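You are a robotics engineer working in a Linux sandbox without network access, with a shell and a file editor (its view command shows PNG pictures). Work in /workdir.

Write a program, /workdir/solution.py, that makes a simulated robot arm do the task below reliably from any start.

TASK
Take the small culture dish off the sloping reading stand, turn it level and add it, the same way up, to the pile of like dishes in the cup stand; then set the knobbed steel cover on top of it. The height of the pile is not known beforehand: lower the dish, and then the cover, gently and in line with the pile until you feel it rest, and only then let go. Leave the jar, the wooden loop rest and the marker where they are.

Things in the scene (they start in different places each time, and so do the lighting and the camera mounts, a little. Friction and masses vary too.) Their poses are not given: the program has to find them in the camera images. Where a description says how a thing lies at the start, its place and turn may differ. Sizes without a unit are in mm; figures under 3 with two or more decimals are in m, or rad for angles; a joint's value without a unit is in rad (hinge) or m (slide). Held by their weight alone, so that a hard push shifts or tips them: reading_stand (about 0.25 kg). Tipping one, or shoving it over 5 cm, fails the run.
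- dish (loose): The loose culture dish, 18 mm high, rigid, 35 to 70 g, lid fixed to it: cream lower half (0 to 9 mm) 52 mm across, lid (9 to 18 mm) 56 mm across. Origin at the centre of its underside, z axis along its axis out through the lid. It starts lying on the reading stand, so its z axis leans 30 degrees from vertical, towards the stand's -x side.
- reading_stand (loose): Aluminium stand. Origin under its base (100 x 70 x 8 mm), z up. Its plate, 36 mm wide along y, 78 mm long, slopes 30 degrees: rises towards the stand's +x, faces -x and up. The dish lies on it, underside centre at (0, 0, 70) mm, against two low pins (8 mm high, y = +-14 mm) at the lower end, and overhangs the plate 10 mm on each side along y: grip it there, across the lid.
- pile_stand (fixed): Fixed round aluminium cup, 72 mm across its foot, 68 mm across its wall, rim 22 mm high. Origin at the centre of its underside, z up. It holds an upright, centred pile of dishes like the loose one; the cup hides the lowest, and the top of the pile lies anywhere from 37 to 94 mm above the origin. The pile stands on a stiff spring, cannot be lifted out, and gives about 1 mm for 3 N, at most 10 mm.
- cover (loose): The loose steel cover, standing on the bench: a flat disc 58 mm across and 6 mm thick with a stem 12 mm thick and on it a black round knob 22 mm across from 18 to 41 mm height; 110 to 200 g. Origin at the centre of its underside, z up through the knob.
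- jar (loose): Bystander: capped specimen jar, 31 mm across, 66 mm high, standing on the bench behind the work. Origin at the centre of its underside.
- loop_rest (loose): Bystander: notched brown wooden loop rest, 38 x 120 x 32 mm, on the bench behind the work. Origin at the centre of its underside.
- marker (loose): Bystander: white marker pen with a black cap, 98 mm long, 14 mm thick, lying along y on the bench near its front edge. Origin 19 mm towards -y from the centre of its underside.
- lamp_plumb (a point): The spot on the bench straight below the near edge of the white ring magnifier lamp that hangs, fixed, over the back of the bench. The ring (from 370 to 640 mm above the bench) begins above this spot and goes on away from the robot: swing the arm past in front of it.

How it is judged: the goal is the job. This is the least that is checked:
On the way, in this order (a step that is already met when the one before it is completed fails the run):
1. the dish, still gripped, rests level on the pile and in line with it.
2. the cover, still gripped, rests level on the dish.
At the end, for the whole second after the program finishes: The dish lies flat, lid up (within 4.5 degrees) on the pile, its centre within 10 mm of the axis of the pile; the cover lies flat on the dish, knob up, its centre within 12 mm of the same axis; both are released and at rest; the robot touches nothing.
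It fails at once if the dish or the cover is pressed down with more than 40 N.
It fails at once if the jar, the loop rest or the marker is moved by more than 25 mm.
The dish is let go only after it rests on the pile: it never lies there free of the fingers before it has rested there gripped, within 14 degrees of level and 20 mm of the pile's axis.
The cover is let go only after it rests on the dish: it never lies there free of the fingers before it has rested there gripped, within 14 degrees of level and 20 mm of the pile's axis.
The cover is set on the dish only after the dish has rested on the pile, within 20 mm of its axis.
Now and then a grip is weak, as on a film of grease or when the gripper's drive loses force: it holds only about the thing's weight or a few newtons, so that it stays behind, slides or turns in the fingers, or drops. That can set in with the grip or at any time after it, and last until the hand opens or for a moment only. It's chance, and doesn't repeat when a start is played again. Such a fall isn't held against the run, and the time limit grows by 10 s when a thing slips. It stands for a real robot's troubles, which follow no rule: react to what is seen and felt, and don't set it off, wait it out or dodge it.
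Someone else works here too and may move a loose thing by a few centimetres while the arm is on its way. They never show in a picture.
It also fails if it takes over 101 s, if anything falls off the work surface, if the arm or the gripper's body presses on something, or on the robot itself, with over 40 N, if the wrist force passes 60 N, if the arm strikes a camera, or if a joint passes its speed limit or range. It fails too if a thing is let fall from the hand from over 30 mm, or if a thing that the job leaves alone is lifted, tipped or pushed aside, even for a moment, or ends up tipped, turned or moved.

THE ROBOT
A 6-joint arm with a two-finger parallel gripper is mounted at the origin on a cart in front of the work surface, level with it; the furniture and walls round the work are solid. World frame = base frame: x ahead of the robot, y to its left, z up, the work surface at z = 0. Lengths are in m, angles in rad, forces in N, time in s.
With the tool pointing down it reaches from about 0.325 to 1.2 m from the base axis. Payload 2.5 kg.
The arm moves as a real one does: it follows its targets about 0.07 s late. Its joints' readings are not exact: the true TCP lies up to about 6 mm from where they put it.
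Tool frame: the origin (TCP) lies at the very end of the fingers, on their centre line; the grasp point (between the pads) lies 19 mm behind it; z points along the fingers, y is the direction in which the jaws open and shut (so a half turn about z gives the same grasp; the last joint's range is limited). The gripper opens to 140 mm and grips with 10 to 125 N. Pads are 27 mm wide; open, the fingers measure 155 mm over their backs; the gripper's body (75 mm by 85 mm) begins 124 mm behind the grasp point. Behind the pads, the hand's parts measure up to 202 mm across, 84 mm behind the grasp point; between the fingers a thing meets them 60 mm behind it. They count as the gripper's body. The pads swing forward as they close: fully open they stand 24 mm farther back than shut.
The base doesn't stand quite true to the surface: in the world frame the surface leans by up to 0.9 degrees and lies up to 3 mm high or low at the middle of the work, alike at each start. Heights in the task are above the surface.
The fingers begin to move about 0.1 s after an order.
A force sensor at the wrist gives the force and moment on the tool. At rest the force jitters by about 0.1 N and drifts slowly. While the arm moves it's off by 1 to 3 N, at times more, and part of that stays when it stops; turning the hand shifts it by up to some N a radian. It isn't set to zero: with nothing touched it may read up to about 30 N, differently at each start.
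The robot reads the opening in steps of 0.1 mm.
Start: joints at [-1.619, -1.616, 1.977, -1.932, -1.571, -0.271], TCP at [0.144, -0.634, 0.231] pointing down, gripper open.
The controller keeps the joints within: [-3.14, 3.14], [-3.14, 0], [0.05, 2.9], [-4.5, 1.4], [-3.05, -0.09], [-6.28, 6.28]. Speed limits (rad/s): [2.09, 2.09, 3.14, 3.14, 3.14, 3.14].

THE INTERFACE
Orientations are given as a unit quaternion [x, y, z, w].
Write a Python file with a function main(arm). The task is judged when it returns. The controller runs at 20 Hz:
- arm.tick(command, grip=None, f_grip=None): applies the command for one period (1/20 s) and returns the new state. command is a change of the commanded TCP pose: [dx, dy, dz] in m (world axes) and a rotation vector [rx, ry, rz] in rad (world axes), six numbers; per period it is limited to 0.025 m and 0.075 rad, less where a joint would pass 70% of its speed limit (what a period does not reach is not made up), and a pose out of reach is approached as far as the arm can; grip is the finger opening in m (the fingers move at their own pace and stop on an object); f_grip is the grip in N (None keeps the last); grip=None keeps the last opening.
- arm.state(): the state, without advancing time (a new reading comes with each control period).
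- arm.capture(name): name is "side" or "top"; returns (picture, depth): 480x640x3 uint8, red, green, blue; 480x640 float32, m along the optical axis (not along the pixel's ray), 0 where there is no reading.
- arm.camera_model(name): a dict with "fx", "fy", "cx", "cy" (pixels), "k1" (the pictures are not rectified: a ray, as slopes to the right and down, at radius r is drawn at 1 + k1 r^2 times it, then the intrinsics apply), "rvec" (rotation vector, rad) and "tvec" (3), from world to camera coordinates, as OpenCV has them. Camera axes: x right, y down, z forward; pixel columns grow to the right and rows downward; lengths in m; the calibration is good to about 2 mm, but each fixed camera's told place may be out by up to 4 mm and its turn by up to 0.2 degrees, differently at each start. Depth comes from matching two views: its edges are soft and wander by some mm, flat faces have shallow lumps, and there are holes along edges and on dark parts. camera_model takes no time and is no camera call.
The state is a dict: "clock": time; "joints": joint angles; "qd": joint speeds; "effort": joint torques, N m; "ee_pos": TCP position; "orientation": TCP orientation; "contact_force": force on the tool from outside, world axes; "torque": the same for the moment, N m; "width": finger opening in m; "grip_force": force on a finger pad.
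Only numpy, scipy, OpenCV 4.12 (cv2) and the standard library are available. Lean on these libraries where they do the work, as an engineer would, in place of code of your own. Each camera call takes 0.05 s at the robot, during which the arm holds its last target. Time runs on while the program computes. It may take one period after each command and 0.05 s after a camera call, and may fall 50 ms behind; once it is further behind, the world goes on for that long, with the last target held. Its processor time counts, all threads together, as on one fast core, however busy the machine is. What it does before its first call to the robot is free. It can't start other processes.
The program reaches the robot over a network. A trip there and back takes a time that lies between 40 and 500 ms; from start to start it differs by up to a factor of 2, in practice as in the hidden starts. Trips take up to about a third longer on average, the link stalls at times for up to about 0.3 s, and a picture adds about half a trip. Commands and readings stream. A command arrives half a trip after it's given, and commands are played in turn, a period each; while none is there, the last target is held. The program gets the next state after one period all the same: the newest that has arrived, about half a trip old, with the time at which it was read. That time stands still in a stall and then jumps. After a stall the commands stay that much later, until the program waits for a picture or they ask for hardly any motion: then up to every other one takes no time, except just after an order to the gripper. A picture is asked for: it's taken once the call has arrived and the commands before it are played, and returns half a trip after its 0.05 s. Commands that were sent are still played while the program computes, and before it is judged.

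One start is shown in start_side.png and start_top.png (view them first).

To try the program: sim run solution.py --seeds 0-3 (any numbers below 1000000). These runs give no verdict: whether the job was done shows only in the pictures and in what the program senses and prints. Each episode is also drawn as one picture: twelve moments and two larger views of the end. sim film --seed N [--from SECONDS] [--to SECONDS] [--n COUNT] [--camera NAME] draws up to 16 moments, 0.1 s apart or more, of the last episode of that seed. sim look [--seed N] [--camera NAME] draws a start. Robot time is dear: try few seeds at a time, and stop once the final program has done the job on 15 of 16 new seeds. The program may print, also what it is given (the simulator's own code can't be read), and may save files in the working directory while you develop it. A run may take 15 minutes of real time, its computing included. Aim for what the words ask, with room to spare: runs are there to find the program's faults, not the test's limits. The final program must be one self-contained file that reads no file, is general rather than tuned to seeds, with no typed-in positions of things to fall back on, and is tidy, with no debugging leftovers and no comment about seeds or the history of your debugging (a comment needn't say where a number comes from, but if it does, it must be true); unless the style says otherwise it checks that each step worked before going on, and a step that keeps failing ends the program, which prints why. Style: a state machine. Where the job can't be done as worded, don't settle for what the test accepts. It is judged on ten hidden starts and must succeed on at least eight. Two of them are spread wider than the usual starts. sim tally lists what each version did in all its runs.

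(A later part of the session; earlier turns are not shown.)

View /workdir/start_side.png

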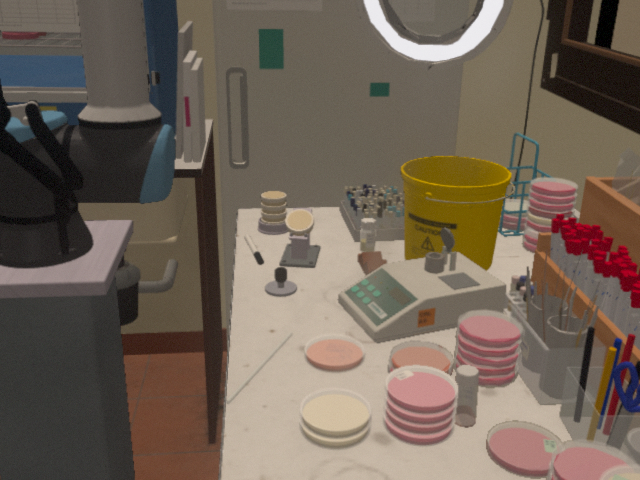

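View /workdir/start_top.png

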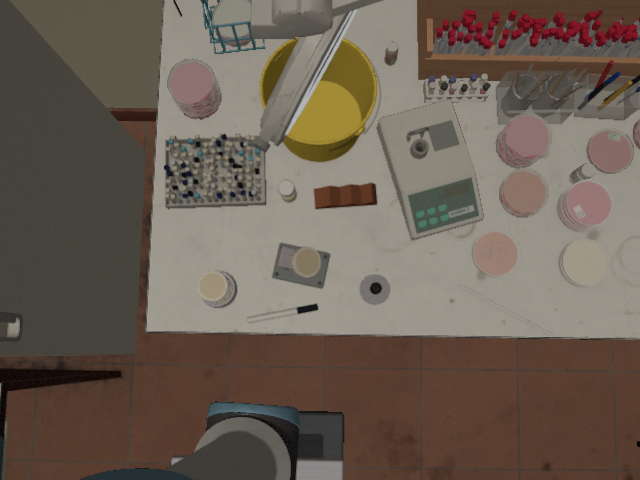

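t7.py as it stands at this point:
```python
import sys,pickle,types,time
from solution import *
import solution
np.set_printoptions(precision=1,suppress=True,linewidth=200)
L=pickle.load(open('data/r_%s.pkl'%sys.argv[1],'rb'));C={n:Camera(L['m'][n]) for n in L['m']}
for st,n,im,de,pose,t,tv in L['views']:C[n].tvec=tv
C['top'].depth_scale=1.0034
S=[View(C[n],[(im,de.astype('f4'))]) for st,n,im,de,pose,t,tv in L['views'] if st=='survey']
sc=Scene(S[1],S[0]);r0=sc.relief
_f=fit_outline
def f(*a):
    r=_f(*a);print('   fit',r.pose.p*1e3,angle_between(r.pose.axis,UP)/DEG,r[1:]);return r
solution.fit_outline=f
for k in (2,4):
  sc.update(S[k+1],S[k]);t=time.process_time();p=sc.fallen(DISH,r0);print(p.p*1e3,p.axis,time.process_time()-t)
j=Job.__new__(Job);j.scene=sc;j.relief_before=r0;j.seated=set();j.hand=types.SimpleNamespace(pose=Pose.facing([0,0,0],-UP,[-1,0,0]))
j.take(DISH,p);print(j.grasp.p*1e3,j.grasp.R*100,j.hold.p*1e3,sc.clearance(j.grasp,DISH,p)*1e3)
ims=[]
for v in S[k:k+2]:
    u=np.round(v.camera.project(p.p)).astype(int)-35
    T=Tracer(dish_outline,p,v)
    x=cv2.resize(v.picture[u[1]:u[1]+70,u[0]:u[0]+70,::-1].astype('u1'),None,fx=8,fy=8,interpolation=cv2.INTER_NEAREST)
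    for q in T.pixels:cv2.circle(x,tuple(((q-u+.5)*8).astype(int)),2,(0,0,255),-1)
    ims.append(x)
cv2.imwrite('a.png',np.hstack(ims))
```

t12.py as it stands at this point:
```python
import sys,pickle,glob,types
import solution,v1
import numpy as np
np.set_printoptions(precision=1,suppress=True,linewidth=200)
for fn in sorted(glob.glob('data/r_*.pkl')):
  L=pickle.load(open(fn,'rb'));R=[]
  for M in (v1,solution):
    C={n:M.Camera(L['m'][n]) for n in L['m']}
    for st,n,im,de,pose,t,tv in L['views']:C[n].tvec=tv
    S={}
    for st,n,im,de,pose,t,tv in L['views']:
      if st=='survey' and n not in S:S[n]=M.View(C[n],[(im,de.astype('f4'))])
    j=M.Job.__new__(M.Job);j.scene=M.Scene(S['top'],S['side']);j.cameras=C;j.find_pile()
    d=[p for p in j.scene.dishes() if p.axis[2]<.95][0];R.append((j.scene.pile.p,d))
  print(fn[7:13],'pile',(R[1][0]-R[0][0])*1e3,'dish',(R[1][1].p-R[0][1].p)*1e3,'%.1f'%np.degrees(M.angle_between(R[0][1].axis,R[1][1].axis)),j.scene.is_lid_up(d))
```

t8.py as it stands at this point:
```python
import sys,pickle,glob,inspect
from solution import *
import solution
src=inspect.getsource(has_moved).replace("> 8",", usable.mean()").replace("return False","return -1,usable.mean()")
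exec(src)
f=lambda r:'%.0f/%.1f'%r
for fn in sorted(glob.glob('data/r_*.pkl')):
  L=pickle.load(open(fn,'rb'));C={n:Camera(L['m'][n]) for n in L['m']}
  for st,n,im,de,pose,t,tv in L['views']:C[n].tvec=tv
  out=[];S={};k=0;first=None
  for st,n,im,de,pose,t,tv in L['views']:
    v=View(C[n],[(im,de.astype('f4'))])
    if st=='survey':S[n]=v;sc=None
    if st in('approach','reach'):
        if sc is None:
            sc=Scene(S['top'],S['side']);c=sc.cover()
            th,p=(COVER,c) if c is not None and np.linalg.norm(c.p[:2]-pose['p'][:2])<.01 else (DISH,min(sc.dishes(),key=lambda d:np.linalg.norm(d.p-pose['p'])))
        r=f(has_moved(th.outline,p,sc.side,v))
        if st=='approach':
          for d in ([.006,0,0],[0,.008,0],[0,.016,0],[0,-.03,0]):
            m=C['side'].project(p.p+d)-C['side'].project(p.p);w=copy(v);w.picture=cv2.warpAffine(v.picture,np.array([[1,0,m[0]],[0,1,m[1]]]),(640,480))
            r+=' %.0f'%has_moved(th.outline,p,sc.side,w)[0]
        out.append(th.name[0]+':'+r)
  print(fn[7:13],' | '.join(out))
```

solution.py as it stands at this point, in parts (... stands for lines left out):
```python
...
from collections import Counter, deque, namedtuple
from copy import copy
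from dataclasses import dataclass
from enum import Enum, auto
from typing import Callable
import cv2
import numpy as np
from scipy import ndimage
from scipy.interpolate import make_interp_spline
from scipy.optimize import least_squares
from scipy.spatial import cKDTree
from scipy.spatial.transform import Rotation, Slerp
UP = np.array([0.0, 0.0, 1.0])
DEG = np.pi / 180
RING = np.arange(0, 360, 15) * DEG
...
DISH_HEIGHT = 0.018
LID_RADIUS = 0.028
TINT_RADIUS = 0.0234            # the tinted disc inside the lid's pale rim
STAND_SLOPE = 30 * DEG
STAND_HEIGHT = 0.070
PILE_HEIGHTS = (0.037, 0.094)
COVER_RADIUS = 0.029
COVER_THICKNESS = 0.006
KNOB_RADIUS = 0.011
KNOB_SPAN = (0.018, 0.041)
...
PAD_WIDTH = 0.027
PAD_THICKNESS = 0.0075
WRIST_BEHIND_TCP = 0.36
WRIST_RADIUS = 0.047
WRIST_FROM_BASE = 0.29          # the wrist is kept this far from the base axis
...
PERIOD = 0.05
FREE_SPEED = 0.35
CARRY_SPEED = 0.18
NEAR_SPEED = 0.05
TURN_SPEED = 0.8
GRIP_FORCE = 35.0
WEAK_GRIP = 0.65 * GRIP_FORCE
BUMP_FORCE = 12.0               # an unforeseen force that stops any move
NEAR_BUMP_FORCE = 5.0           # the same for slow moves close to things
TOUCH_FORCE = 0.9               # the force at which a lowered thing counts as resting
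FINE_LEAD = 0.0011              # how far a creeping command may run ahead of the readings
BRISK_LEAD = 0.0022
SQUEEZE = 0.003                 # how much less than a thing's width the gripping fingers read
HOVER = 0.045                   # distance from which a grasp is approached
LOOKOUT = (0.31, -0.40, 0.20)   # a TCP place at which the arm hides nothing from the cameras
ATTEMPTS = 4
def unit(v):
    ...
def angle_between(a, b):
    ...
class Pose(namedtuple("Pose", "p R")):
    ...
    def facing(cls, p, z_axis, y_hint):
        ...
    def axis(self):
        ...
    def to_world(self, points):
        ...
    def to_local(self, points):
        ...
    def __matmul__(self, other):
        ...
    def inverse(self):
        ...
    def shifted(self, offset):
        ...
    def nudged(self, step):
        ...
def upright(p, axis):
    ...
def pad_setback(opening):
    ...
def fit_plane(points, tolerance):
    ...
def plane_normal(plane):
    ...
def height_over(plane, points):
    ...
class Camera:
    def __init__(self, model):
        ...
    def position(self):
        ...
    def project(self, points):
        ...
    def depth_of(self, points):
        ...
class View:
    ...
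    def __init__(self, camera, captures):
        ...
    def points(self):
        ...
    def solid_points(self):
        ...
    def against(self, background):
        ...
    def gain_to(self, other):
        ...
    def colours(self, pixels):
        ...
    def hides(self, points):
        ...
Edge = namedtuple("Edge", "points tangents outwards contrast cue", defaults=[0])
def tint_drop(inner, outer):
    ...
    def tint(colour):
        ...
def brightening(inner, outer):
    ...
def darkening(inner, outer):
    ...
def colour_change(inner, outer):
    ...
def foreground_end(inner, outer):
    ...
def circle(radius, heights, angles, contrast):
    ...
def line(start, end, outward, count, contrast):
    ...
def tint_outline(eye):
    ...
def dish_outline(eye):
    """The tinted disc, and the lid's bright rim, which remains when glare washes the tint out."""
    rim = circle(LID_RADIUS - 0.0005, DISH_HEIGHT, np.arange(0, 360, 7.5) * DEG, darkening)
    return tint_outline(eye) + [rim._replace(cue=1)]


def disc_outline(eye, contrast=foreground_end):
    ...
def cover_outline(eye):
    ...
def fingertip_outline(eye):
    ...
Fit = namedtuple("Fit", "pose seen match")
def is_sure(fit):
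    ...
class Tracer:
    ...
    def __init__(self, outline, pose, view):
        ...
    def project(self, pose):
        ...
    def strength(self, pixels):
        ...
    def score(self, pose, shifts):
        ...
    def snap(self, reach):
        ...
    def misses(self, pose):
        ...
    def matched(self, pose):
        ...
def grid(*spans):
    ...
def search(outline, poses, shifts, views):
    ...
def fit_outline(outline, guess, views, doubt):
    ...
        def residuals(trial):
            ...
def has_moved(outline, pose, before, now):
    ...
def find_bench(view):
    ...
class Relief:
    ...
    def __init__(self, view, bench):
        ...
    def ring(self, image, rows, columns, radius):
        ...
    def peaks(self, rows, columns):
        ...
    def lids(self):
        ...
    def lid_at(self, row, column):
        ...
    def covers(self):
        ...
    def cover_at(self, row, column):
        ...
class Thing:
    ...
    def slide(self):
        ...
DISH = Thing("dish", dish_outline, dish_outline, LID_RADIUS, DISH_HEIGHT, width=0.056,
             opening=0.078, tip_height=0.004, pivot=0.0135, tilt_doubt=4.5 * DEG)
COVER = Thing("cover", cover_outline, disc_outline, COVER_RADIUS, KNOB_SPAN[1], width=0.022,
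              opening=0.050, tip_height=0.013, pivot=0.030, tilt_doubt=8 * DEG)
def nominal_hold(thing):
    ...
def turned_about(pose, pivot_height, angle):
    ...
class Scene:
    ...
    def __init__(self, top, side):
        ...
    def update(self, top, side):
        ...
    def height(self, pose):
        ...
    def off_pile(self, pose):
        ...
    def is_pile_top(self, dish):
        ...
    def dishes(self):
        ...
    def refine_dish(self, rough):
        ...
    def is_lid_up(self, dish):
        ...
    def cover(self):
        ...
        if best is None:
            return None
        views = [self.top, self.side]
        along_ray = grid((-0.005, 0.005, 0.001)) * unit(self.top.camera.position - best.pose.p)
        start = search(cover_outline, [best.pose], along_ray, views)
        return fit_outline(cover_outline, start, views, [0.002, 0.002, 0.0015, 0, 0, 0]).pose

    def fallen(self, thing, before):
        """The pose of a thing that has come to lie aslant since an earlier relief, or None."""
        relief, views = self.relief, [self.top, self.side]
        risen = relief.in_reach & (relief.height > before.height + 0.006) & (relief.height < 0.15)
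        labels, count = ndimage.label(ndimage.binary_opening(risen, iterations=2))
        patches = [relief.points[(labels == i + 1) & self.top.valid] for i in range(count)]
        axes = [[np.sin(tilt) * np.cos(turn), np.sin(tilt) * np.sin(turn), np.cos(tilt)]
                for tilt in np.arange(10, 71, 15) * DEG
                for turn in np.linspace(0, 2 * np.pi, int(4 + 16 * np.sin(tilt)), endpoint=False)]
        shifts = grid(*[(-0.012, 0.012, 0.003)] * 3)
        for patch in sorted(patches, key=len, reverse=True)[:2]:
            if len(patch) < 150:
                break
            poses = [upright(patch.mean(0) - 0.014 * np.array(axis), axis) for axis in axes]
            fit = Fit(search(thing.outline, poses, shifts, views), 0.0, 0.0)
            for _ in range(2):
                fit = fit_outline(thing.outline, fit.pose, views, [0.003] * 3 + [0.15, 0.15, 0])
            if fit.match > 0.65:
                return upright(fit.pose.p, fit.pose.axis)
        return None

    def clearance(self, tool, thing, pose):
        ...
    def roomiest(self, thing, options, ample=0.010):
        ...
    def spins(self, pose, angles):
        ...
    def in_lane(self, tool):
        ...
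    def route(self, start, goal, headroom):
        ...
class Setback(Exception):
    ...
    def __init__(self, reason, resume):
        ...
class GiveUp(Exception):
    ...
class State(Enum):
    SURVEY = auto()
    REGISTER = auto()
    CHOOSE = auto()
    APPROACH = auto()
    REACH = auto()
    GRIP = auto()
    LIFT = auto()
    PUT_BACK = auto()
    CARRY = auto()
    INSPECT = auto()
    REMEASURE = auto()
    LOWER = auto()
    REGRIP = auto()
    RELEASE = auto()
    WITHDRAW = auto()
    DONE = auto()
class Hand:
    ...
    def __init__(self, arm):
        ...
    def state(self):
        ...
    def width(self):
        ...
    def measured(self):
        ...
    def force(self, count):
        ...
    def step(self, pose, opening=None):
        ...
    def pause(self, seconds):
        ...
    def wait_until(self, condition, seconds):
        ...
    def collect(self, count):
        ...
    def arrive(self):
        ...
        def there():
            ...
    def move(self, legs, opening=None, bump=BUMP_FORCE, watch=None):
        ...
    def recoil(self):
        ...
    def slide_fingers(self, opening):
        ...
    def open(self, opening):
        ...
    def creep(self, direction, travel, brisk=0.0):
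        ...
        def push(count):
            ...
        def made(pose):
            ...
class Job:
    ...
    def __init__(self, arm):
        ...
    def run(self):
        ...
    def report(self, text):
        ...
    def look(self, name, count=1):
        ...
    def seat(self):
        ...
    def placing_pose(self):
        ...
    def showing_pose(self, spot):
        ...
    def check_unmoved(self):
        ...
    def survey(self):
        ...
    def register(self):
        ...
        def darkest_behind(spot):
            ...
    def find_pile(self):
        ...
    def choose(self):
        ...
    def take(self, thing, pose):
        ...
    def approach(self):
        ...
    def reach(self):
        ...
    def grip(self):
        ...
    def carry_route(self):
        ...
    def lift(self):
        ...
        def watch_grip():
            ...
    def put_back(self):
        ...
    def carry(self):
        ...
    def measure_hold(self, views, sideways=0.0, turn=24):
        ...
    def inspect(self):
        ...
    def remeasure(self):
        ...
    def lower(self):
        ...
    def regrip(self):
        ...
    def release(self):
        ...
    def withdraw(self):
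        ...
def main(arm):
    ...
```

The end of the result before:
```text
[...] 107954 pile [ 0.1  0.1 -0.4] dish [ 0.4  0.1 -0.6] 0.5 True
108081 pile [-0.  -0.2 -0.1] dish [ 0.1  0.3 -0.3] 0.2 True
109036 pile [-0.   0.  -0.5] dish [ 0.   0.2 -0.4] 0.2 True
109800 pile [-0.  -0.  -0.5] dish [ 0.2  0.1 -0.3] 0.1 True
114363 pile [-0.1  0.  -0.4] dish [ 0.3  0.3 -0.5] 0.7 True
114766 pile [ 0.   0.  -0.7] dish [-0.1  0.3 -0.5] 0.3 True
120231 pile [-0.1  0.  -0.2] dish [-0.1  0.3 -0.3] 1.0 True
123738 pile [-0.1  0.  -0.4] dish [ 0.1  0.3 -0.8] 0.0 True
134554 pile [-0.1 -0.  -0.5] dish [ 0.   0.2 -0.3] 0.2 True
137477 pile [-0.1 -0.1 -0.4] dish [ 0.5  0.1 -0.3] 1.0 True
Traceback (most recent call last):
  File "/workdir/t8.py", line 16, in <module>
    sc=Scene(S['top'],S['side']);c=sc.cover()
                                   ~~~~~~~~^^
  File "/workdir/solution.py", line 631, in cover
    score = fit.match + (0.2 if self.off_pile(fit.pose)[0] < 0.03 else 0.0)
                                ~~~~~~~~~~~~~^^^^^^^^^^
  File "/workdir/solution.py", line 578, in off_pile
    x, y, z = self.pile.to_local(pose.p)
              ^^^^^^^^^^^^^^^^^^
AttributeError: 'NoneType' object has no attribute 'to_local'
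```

```bash
cd /workdir; python3 - <<'E'
s=open('solution.py').read()
def rep(a,b):
    global s
    assert s.count(a)==1,(s.count(a),a)
    s=s.replace(a,b)
rep("LID_RADIUS - 0.0005, DISH_HEIGHT,","LID_RADIUS - 0.0005, DISH_HEIGHT - 0.001,")
rep('''    def fallen(self, thing, before):
        """The pose of a thing that has come to lie aslant since an earlier relief, or None."""
''','''    def fallen(self, thing, before):
        """The pose of a thing that has come to lie aslant since an earlier relief, or None."""
        outline = tint_outline if thing is DISH else cover_outline
''')
rep("Fit(search(thing.outline, poses","Fit(search(outline, poses")
rep("fit_outline(thing.outline, fit.pose, views","fit_outline(outline, fit.pose, views")
open('solution.py','w').write(s)
E
sed -i 's/c=sc.cover()/sc.pile=Pose(np.zeros(3),np.eye(3));c=sc.cover()/' t8.py; python3 t8.py | cut -c1-140; python3 t7.py 108081 2>&1 | head -3; python3 t12.py | head -6
cat > t13.py <<'E'
import sys,pickle,glob,types
import solution,v1
import numpy as np
np.set_printoptions(precision=1,suppress=True,linewidth=200)
for fn in sorted(glob.glob('data/r_*.pkl')):
  L=pickle.load(open(fn,'rb'))
  for M in (v1,solution):
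    C={n:M.Camera(L['m'][n]) for n in L['m']};o='';vs=[]
    for st,n,im,de,pose,t,tv in L['views']:
      C[n].tvec=tv;v=M.View(C[n],[(im,de.astype('f4'))])
      j=types.SimpleNamespace(hand=types.SimpleNamespace(measured=M.Pose(**pose)),thing=M.DISH,hold=M.nominal_hold(M.DISH))
      if st=='remeasure':
        vs.append(v)
        if len(vs)<2:continue
        f=M.Job.measure_hold(j,vs,.012,48)
      elif st in('inspect','lower'): f=M.Job.measure_hold(j,[v])
      else: continue
      h=M.Pose(**pose).inverse()@f.pose;o+=' | %s %s %.1f %.2f'%(st,h.p*1e3,h.axis[0]/M.DEG,f.match)
      if st=='lower':break
    print(fn[7:13],o)
E
python3 t13.py
```

```text
101587 d:3/0.7 49 36 52 59 | d:3/0.6 | c:4/1.0 68 72 83 64 | c:5/1.0 | c:4/1.0 40 31 54 64 | c:4/1.0
106913 d:3/1.0 60 42 60 90 | d:3/1.0 | d:-1/0.1 -1 -1 -1 -1 | d:-1/0.0 | c:3/1.0 56 63 81 64 | c:4/1.0 | c:4/1.0 35 30 54 62 | c:4/1.0
107954 d:3/0.9 67 44 66 102 | d:4/0.7 | c:3/1.0 67 53 82 62 | c:4/1.0
108081 d:3/1.0 33 23 46 42 | d:4/1.0 | d:4/0.5 25 24 38 98 | d:4/0.4 | c:3/1.0 66 59 80 62 | c:4/1.0 | d:2/1.0 17 22 37 80 | d:3/1.0
109036 d:3/1.0 27 23 36 25 | d:3/1.0 | c:4/1.0 65 76 96 66 | c:4/1.0 | c:3/1.0 66 69 96 67 | c:3/1.0 | c:3/1.0 76 69 96 68 | c:4/1.0
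109800 d:5/1.0 37 29 49 38 | d:5/1.0 | d:4/1.0 38 26 42 39 | d:4/1.0 | d:3/1.0 51 50 93 109 | d:3/1.0 | c:4/1.0 57 66 98 75 | c:4/1.0
114363 d:3/1.0 57 53 79 107 | d:3/1.0 | c:3/1.0 67 61 85 67 | c:4/1.0
114766 d:3/1.0 31 29 40 39 | d:3/1.0 | d:3/1.0 24 26 50 51 | d:6/0.7 | c:3/1.0 66 63 83 66 | c:4/1.0
120231 d:3/0.9 13 10 15 16 | d:4/0.6 | c:3/1.0 44 40 52 39 | c:3/1.0
123738 d:3/1.0 44 32 49 56 | d:3/1.0 | c:3/1.0 39 34 49 38 | c:4/1.0
134554 d:4/1.0 37 52 83 103 | d:5/1.0 | c:3/1.0 70 70 101 72 | c:4/1.0
137477 d:3/1.0 39 46 71 87 | d:3/1.0 | c:4/1.0 54 65 87 64 | c:4/1.0
   fit [505.1  22.6  26.8] 60.59847586525627 (np.float64(1.4791666666666667), np.float64(0.9295774647887324))
   fit [505.2  22.6  26.9] 60.69091052298311 (np.float64(1.4791666666666667), np.float64(0.9436619718309858))
[505.2  22.6  26.9] [-0.3 -0.8  0.5] 1.0666703749999997
101587 pile [-0.1  0.1 -0. ] dish [ 0.3 -0.1 -0. ] 0.7 True
106913 pile [-0.   0.1 -0. ] dish [-0.   0.1 -0.3] 0.0 True
107954 pile [ 0.2  0.1 -0.1] dish [ 0.2 -0.  -0.2] 0.3 True
108081 pile [-0.  -0.1  0.1] dish [0.1 0.1 0.1] 0.3 True
109036 pile [-0.1  0.  -0. ] dish [ 0. -0.  0.] 0.2 True
109800 pile [-0.1 -0.  -0. ] dish [ 0.  -0.   0.1] 0.2 True
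101587  | inspect [-1.  -2.5 16.4] -1.1 0.48 | remeasure [ 5.  -1.   2.2] -17.9 0.98 | inspect [ 4.4 -1.1  3.1] -18.9 0.94 | lower [ 3.7 -0.4  2.4] -17.2 0.96
101587  | inspect [-3.7 -1.5 13. ] 15.3 0.35 | remeasure [ 5.5 -1.   2.2] -19.0 1.00 | inspect [ 4.5 -0.9  3.2] -19.2 0.98 | lower [ 3.7 -0.5  2.4] -17.4 0.94
106913  | inspect [ 0.  -0.7 -0.6] 0.9 1.00 | lower [-0.  -0.3  3.2] 1.7 1.00
106913  | inspect [ 0.  -0.6 -0.7] 1.1 1.00 | lower [ 0.  -0.4  3.2] 1.5 1.00
107954  | inspect [-0.   0.7  3.1] 0.8 1.00 | lower [-0.   1.   2.6] 0.4 1.00
107954  | inspect [-0.   0.7  3.2] 0.5 1.00 | lower [-0.   1.1  2.3] 1.2 1.00
108081  | inspect [0.9 3.9 3.9] -3.2 1.00 | lower [1.  3.5 3.1] -4.9 1.00
108081  | inspect [0.9 3.6 4. ] -3.1 1.00 | lower [1.  3.5 3.4] -4.7 1.05
109036  | inspect [0.  2.4 3.1] 0.7 0.98 | lower [-0.9  2.3  2.6] 2.1 1.00
109036  | inspect [0.  2.2 3.3] 0.2 1.00 | lower [0.  2.4 2.4] 1.3 1.00
109800  | inspect [0.  3.5 2.5] -0.2 1.00 | inspect [0.  3.6 2.2] 0.1 1.00 | lower [0.  3.3 1.8] -0.3 1.00
109800  | inspect [0.  3.5 2.4] 0.3 1.00 | inspect [0.  3.3 2.3] 0.4 1.00 | lower [0.  3.4 1.9] 0.3 1.00
114363  | inspect [-0.   0.3  2.2] 0.9 1.00 | lower [ 0.  -0.   1.7] 1.3 1.00
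114363  | inspect [0.  0.  2.4] 0.7 1.00 | lower [-1.   0.1  2. ] 1.5 1.00
114766  | inspect [0.  2.4 2.7] 1.1 0.85 | inspect [-0.9  0.7  2.3] 2.1 0.81 | lower [-1. -3.  5.] 2.0 0.83
114766  | inspect [0.  2.3 2.8] 0.6 1.00 | inspect [0.  0.3 2.3] 1.2 0.81 | lower [-1.  -2.5  5. ] 1.7 0.83
120231  | inspect [0.  0.3 2.1] 0.8 0.96 | lower [ 0.  -0.8  1. ] 1.2 0.94
120231  | inspect [0.  0.  2.2] 0.3 0.96 | lower [ 0.  -0.6  1. ] 1.3 1.00
123738  | inspect [ 0.  -0.   3.2] 0.9 0.94 | lower [ 0.  -0.2  2.4] 0.3 0.90
123738  | inspect [-0.  -0.2  3.3] 0.4 0.94 | lower [-1.  -0.2  2.7] 0.9 0.92
134554  | inspect [0.  3.  2.6] 0.7 1.00 | lower [0.  2.8 1.9] 0.1 1.00
134554  | inspect [0.  2.8 2.8] 0.5 1.00 | lower [0.  2.7 2. ] -0.0 1.00
137477  | inspect [0.  1.1 2.4] 0.6 1.00 | lower [0.  1.1 1.1] 1.5 0.98
137477  | inspect [0.  1.  2.2] 0.7 1.00 | lower [0.  0.8 1.2] 1.1 1.00
```

```bash
cd /workdir; sim run solution.py --seeds 105-105; sim run solution.py --seeds 200-207
```

```text
seed 105: ran (43.53 s, 0.9 s of it while the program computed)
  peaks (forces smoothed over 0.04 s; joint_speed as a share of its limit): {'wrist_N': 6.13, 'joint_speed': 0.35}; upsets: ['cover was moved 29 mm at 20.4 s']
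  printed:
     18.3 s  the dish rests on the pile, pressed with 3.5 N
     22.3 s  the dish lies on the pile, 1.4 mm off its axis
     37.6 s  the cover rests on the pile, pressed with 3.6 N
     42.0 s  done: the cover lies on the dish, 1.8 mm off the axis
seed 105 drawn, picture: /workdir/pics/film_42_105.png
1 run
seed 200: ran (46.97 s, 2.17 s of it while the program computed)
  peaks (forces smoothed over 0.04 s; joint_speed as a share of its limit): {'wrist_N': 5.72, 'joint_speed': 0.39}
  printed:
     20.6 s  the dish rests on the pile, pressed with 3.2 N
     24.6 s  the dish lies on the pile, 1.3 mm off its axis
     40.8 s  the cover rests on the pile, pressed with 3.5 N
     45.4 s  done: the cover lies on the dish, 0.9 mm off the axis
seed 201: ran (43.82 s, 0.71 s of it while the program computed)
  peaks (forces smoothed over 0.04 s; joint_speed as a share of its limit): {'wrist_N': 5.27, 'joint_speed': 0.35}
  printed:
     19.1 s  the dish rests on the pile, pressed with 3.5 N
     23.0 s  the dish lies on the pile, 2.0 mm off its axis
     37.9 s  the cover rests on the pile, pressed with 3.9 N
     42.4 s  done: the cover lies on the dish, 1.5 mm off the axis
seed 202: ran (52.11 s, 1.1 s of it while the program computed)
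  peaks (forces smoothed over 0.04 s; joint_speed as a share of its limit): {'wrist_N': 6.87, 'joint_speed': 0.35}
  printed:
     19.8 s  the dish rests on the pile, pressed with 3.7 N
     24.3 s  the dish lies on the pile, 1.4 mm off its axis
     30.2 s  LIFT: the grip on the cover has weakened
     45.5 s  the cover rests on the pile, pressed with 3.7 N
     50.5 s  done: the cover lies on the dish, 0.2 mm off the axis
seed 203: ran (46.86 s, 1.43 s of it while the program computed)
  peaks (forces smoothed over 0.04 s; joint_speed as a share of its limit): {'wrist_N': 5.14, 'joint_speed': 0.36}; upsets: ['cover was moved 23 mm at 13.2 s']
  printed:
     19.9 s  the dish rests on the pile, pressed with 3.9 N
     24.4 s  the dish lies on the pile, 1.4 mm off its axis
     40.3 s  the cover rests on the pile, pressed with 3.3 N
     45.3 s  done: the cover lies on the dish, 0.8 mm off the axis
seed 204: ran (45.71 s, 1.02 s of it while the program computed)
  peaks (forces smoothed over 0.04 s; joint_speed as a share of its limit): {'wrist_N': 7.04, 'joint_speed': 0.38}
  printed:
      4.8 s  REGISTER: the fingertips were not made out
     21.1 s  the dish rests on the pile, pressed with 3.5 N
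     24.9 s  the dish lies on the pile, 2.1 mm off its axis
     39.7 s  the cover rests on the pile, pressed with 3.7 N
     44.2 s  done: the cover lies on the dish, 0.4 mm off the axis
seed 205: ran (44.01 s, 0.93 s of it while the program computed)
  peaks (forces smoothed over 0.04 s; joint_speed as a share of its limit): {'wrist_N': 5.2, 'joint_speed': 0.34}; upsets: ['cover was moved 21 mm at 12.1 s']
  printed:
     19.2 s  the dish rests on the pile, pressed with 3.6 N
     22.9 s  the dish lies on the pile, 2.4 mm off its axis
     38.4 s  the cover rests on the pile, pressed with 3.4 N
     42.5 s  done: the cover lies on the dish, 0.5 mm off the axis
seed 206: ran (49.33 s, 0.92 s of it while the program computed)
  peaks (forces smoothed over 0.04 s; joint_speed as a share of its limit): {'wrist_N': 6.71, 'joint_speed': 0.37}; upsets: ['cover was moved 22 mm at 14.1 s']
  printed:
     20.9 s  the dish rests on the pile, pressed with 3.4 N
     25.4 s  the dish lies on the pile, 3.3 mm off its axis
     42.8 s  the cover rests on the pile, pressed with 3.6 N
     47.7 s  done: the cover lies on the dish, 0.4 mm off the axis
seed 207: ran (52.25 s, 1.58 s of it while the program computed)
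  peaks (forces smoothed over 0.04 s; joint_speed as a share of its limit): {'wrist_N': 13.05, 'joint_speed': 0.45}; upsets: ['cover was moved 16 mm at 3.1 s']
  printed:
     20.2 s  the dish rests on the pile, pressed with 12.7 N
     25.4 s  the dish lies on the pile, 1.1 mm off its axis
     45.1 s  the cover rests on the pile, pressed with 12.9 N
     50.7 s  done: the cover lies on the dish, 1.1 mm off the axis
seed 200 drawn, picture: /workdir/pics/film_50_200.png
seed 201 drawn, picture: /workdir/pics/film_50_201.png
seed 202 drawn, picture: /workdir/pics/film_50_202.png
seed 203 drawn, picture: /workdir/pics/film_50_203.png
seed 204 drawn, picture: /workdir/pics/film_50_204.png
seed 205 drawn, picture: /workdir/pics/film_50_205.png
seed 206 drawn, picture: /workdir/pics/film_50_206.png
seed 207 drawn, picture: /workdir/pics/film_50_207.png
8 run
```

```bash
cd /workdir; sim run solution.py --seeds 208-215; python3 - <<'E'
import cv2,glob,numpy as np
ims=[]
for s in range(200,216):
    f=sorted(glob.glob('pics/film_*_%d.png'%s))[-1];im=cv2.imread(f)
    top=im[675+150:675+310,140:440];side=im[675+150:675+310,800:980]
    x=np.hstack([top,side]);x=cv2.resize(x,None,fx=1.05,fy=1.05);cv2.putText(x,str(s),(3,15),0,.6,(0,0,255),2);ims.append(x)
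cv2.imwrite('a.png',np.vstack([np.hstack(ims[i:i+4]) for i in range(0,16,4)]))
E
```

View /workdir/a.png

```text
seed 208: ran (51.27 s, 1.13 s of it while the program computed)
  peaks (forces smoothed over 0.04 s; joint_speed as a share of its limit): {'wrist_N': 6.66, 'joint_speed': 0.35}
  printed:
     21.5 s  the dish rests on the pile, pressed with 2.9 N
     26.3 s  the dish lies on the pile, 1.9 mm off its axis
     44.2 s  the cover rests on the pile, pressed with 3.4 N
     49.7 s  done: the cover lies on the dish, 1.4 mm off the axis
seed 209: ran (51.43 s, 1.39 s of it while the program computed)
  peaks (forces smoothed over 0.04 s; joint_speed as a share of its limit): {'wrist_N': 6.62, 'joint_speed': 0.4}
  printed:
     19.2 s  the dish rests on the pile, pressed with 3.2 N
     23.9 s  the dish lies on the pile, 0.0 mm off its axis
     29.6 s  LIFT: the grip on the cover has weakened
     44.8 s  the cover rests on the pile, pressed with 3.8 N
     49.9 s  done: the cover lies on the dish, 1.1 mm off the axis
seed 210: ran (49.38 s, 1.34 s of it while the program computed)
  peaks (forces smoothed over 0.04 s; joint_speed as a share of its limit): {'wrist_N': 11.24, 'joint_speed': 0.39}; upsets: ['cover was moved 23 mm at 3.3 s']
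  printed:
     19.3 s  the dish rests on the pile, pressed with 11.3 N
     24.4 s  the dish lies on the pile, 0.4 mm off its axis
     42.5 s  the cover rests on the pile, pressed with 12.0 N
     47.8 s  done: the cover lies on the dish, 1.3 mm off the axis
seed 211: ran (49.86 s, 1.41 s of it while the program computed)
  peaks (forces smoothed over 0.04 s; joint_speed as a share of its limit): {'wrist_N': 6.9, 'joint_speed': 0.36}; upsets: ['cover was moved 22 mm at 3.5 s']
  printed:
     20.9 s  the dish rests on the pile, pressed with 3.3 N
     25.5 s  the dish lies on the pile, 2.2 mm off its axis
     43.2 s  the cover rests on the pile, pressed with 3.3 N
     48.2 s  done: the cover lies on the dish, 1.5 mm off the axis
seed 212: ran (50.41 s, 0.84 s of it while the program computed)
  peaks (forces smoothed over 0.04 s; joint_speed as a share of its limit): {'wrist_N': 5.98, 'joint_speed': 0.34}
  printed:
     20.8 s  the dish rests on the pile, pressed with 2.9 N
     25.4 s  the dish lies on the pile, 1.9 mm off its axis
     43.6 s  the cover rests on the pile, pressed with 3.6 N
     48.7 s  done: the cover lies on the dish, 0.7 mm off the axis
seed 213: ran (46.98 s, 1.18 s of it while the program computed)
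  peaks (forces smoothed over 0.04 s; joint_speed as a share of its limit): {'wrist_N': 6.58, 'joint_speed': 0.41}
  printed:
     18.3 s  the dish rests on the pile, pressed with 3.7 N
     23.1 s  the dish lies on the pile, 0.7 mm off its axis
     40.3 s  the cover rests on the pile, pressed with 3.6 N
     45.5 s  done: the cover lies on the dish, 2.7 mm off the axis
seed 214: ran (49.24 s, 1.14 s of it while the program computed)
  peaks (forces smoothed over 0.04 s; joint_speed as a share of its limit): {'wrist_N': 14.61, 'joint_speed': 0.35}; upsets: ['cover was moved 24 mm at 3.1 s']
  printed:
     19.7 s  the dish rests on the pile, pressed with 14.5 N
     24.4 s  the dish lies on the pile, 0.5 mm off its axis
     42.4 s  the cover rests on the pile, pressed with 12.1 N
     47.6 s  done: the cover lies on the dish, 0.6 mm off the axis
seed 215: ran (45.57 s, 1.12 s of it while the program computed)
  peaks (forces smoothed over 0.04 s; joint_speed as a share of its limit): {'wrist_N': 5.56, 'joint_speed': 0.36}; upsets: ['cover was moved 25 mm at 3.2 s']
  printed:
     19.8 s  the dish rests on the pile, pressed with 3.3 N
     23.9 s  the dish lies on the pile, 2.1 mm off its axis
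     39.4 s  the cover rests on the pile, pressed with 3.6 N
     44.0 s  done: the cover lies on the dish, 2.0 mm off the axis
seed 208 drawn, picture: /workdir/pics/film_58_208.png
seed 209 drawn, picture: /workdir/pics/film_58_209.png
seed 210 drawn, picture: /workdir/pics/film_58_210.png
seed 211 drawn, picture: /workdir/pics/film_58_211.png
seed 212 drawn, picture: /workdir/pics/film_58_212.png
seed 213 drawn, picture: /workdir/pics/film_58_213.png
seed 214 drawn, picture: /workdir/pics/film_58_214.png
seed 215 drawn, picture: /workdir/pics/film_58_215.png
8 run
```

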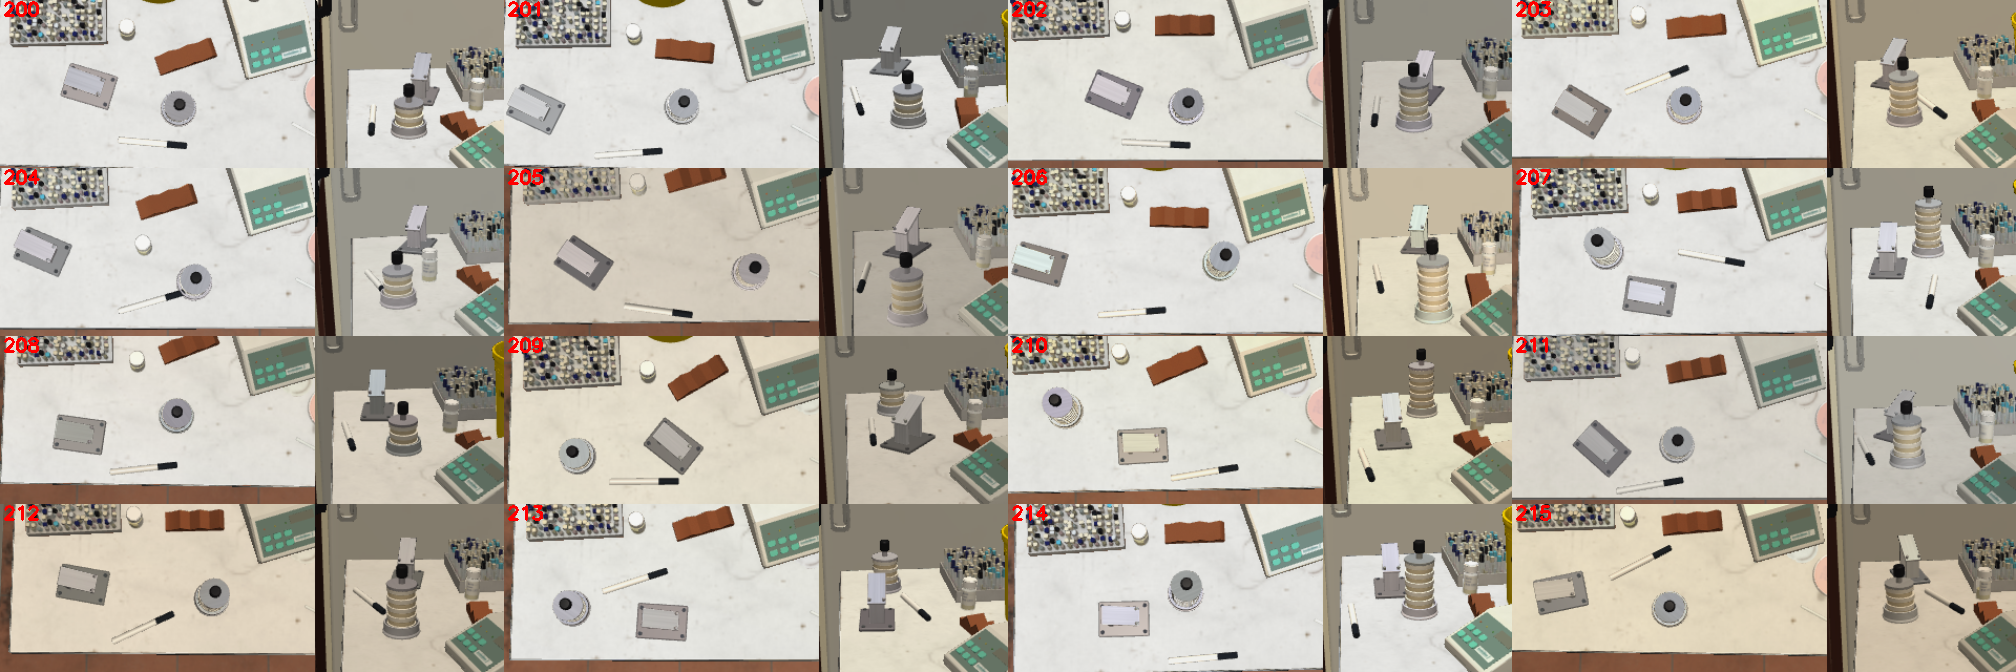

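```bash
cd /workdir; sim tally | cut -c1-220; grep -n -i -E "seed|debug|todo|pickle|open\(.*['\"]" solution.py; awk 'length>110' solution.py | wc -l; wc -l solution.py; mkdir -p scratch; mv t[0-9]*.py v[0-9].py i[0-9].py inject.py tail.py dbg.py dv.py show.py grab.py exp1.py p1.py o_i* a.png b.png c.png top.png side.png old data scratch/; rm -rf scratch __pycache__; ls
```

```text
versions 1-1: 13 runs
version 2, exp1.py: 1 runs, on seeds 0; peak wrist force 3 N, highest fall 0 mm, largest shift of a thing to be left alone 0 mm
version 3, dbg.py: 2 runs, on seeds 0-1; peak wrist force 10 N, highest fall 3 mm, largest shift of a thing to be left alone 0 mm
version 4, dbg.py: 4 runs, on seeds 2-5; peak wrist force 8 N, highest fall 0 mm, largest shift of a thing to be left alone 0 mm
version 5, dbg.py: 6 runs, on seeds 6-11; peak wrist force 14 N, highest fall 0 mm, largest shift of a thing to be left alone 1 mm
version 6, i1.py: 2 runs, on seeds 0,9; peak wrist force 7 N, highest fall 72 mm, largest shift of a thing to be left alone 0 mm
version 7, i2.py: 1 runs, on seeds 2; peak wrist force 62 N, highest fall 17 mm, largest shift of a thing to be left alone 0 mm
version 8, i3.py: 1 runs, on seeds 5; peak wrist force 5 N, highest fall 32 mm, largest shift of a thing to be left alone 0 mm
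version 9, i2.py: 1 runs, on seeds 2; peak wrist force 5 N, highest fall 22 mm, largest shift of a thing to be left alone 0 mm
version 10, i3.py: 1 runs, on seeds 1; peak wrist force 34 N, highest fall 8 mm, largest shift of a thing to be left alone 0 mm
version 11, i1.py: 1 runs, on seeds 9; peak wrist force 8 N, highest fall 63 mm, largest shift of a thing to be left alone 0 mm
version 12, solution.py: 8 runs, on seeds 100-107; peak wrist force 7 N, highest fall 0 mm, largest shift of a thing to be left alone 0 mm
version 13, solution.py as it stands: 17 runs, on seeds 105,200-215; peak wrist force 15 N, highest fall 0 mm, largest shift of a thing to be left alone 0 mm
0
1244 solution.py
pics
solution.py
start_side.png
start_top.png
```

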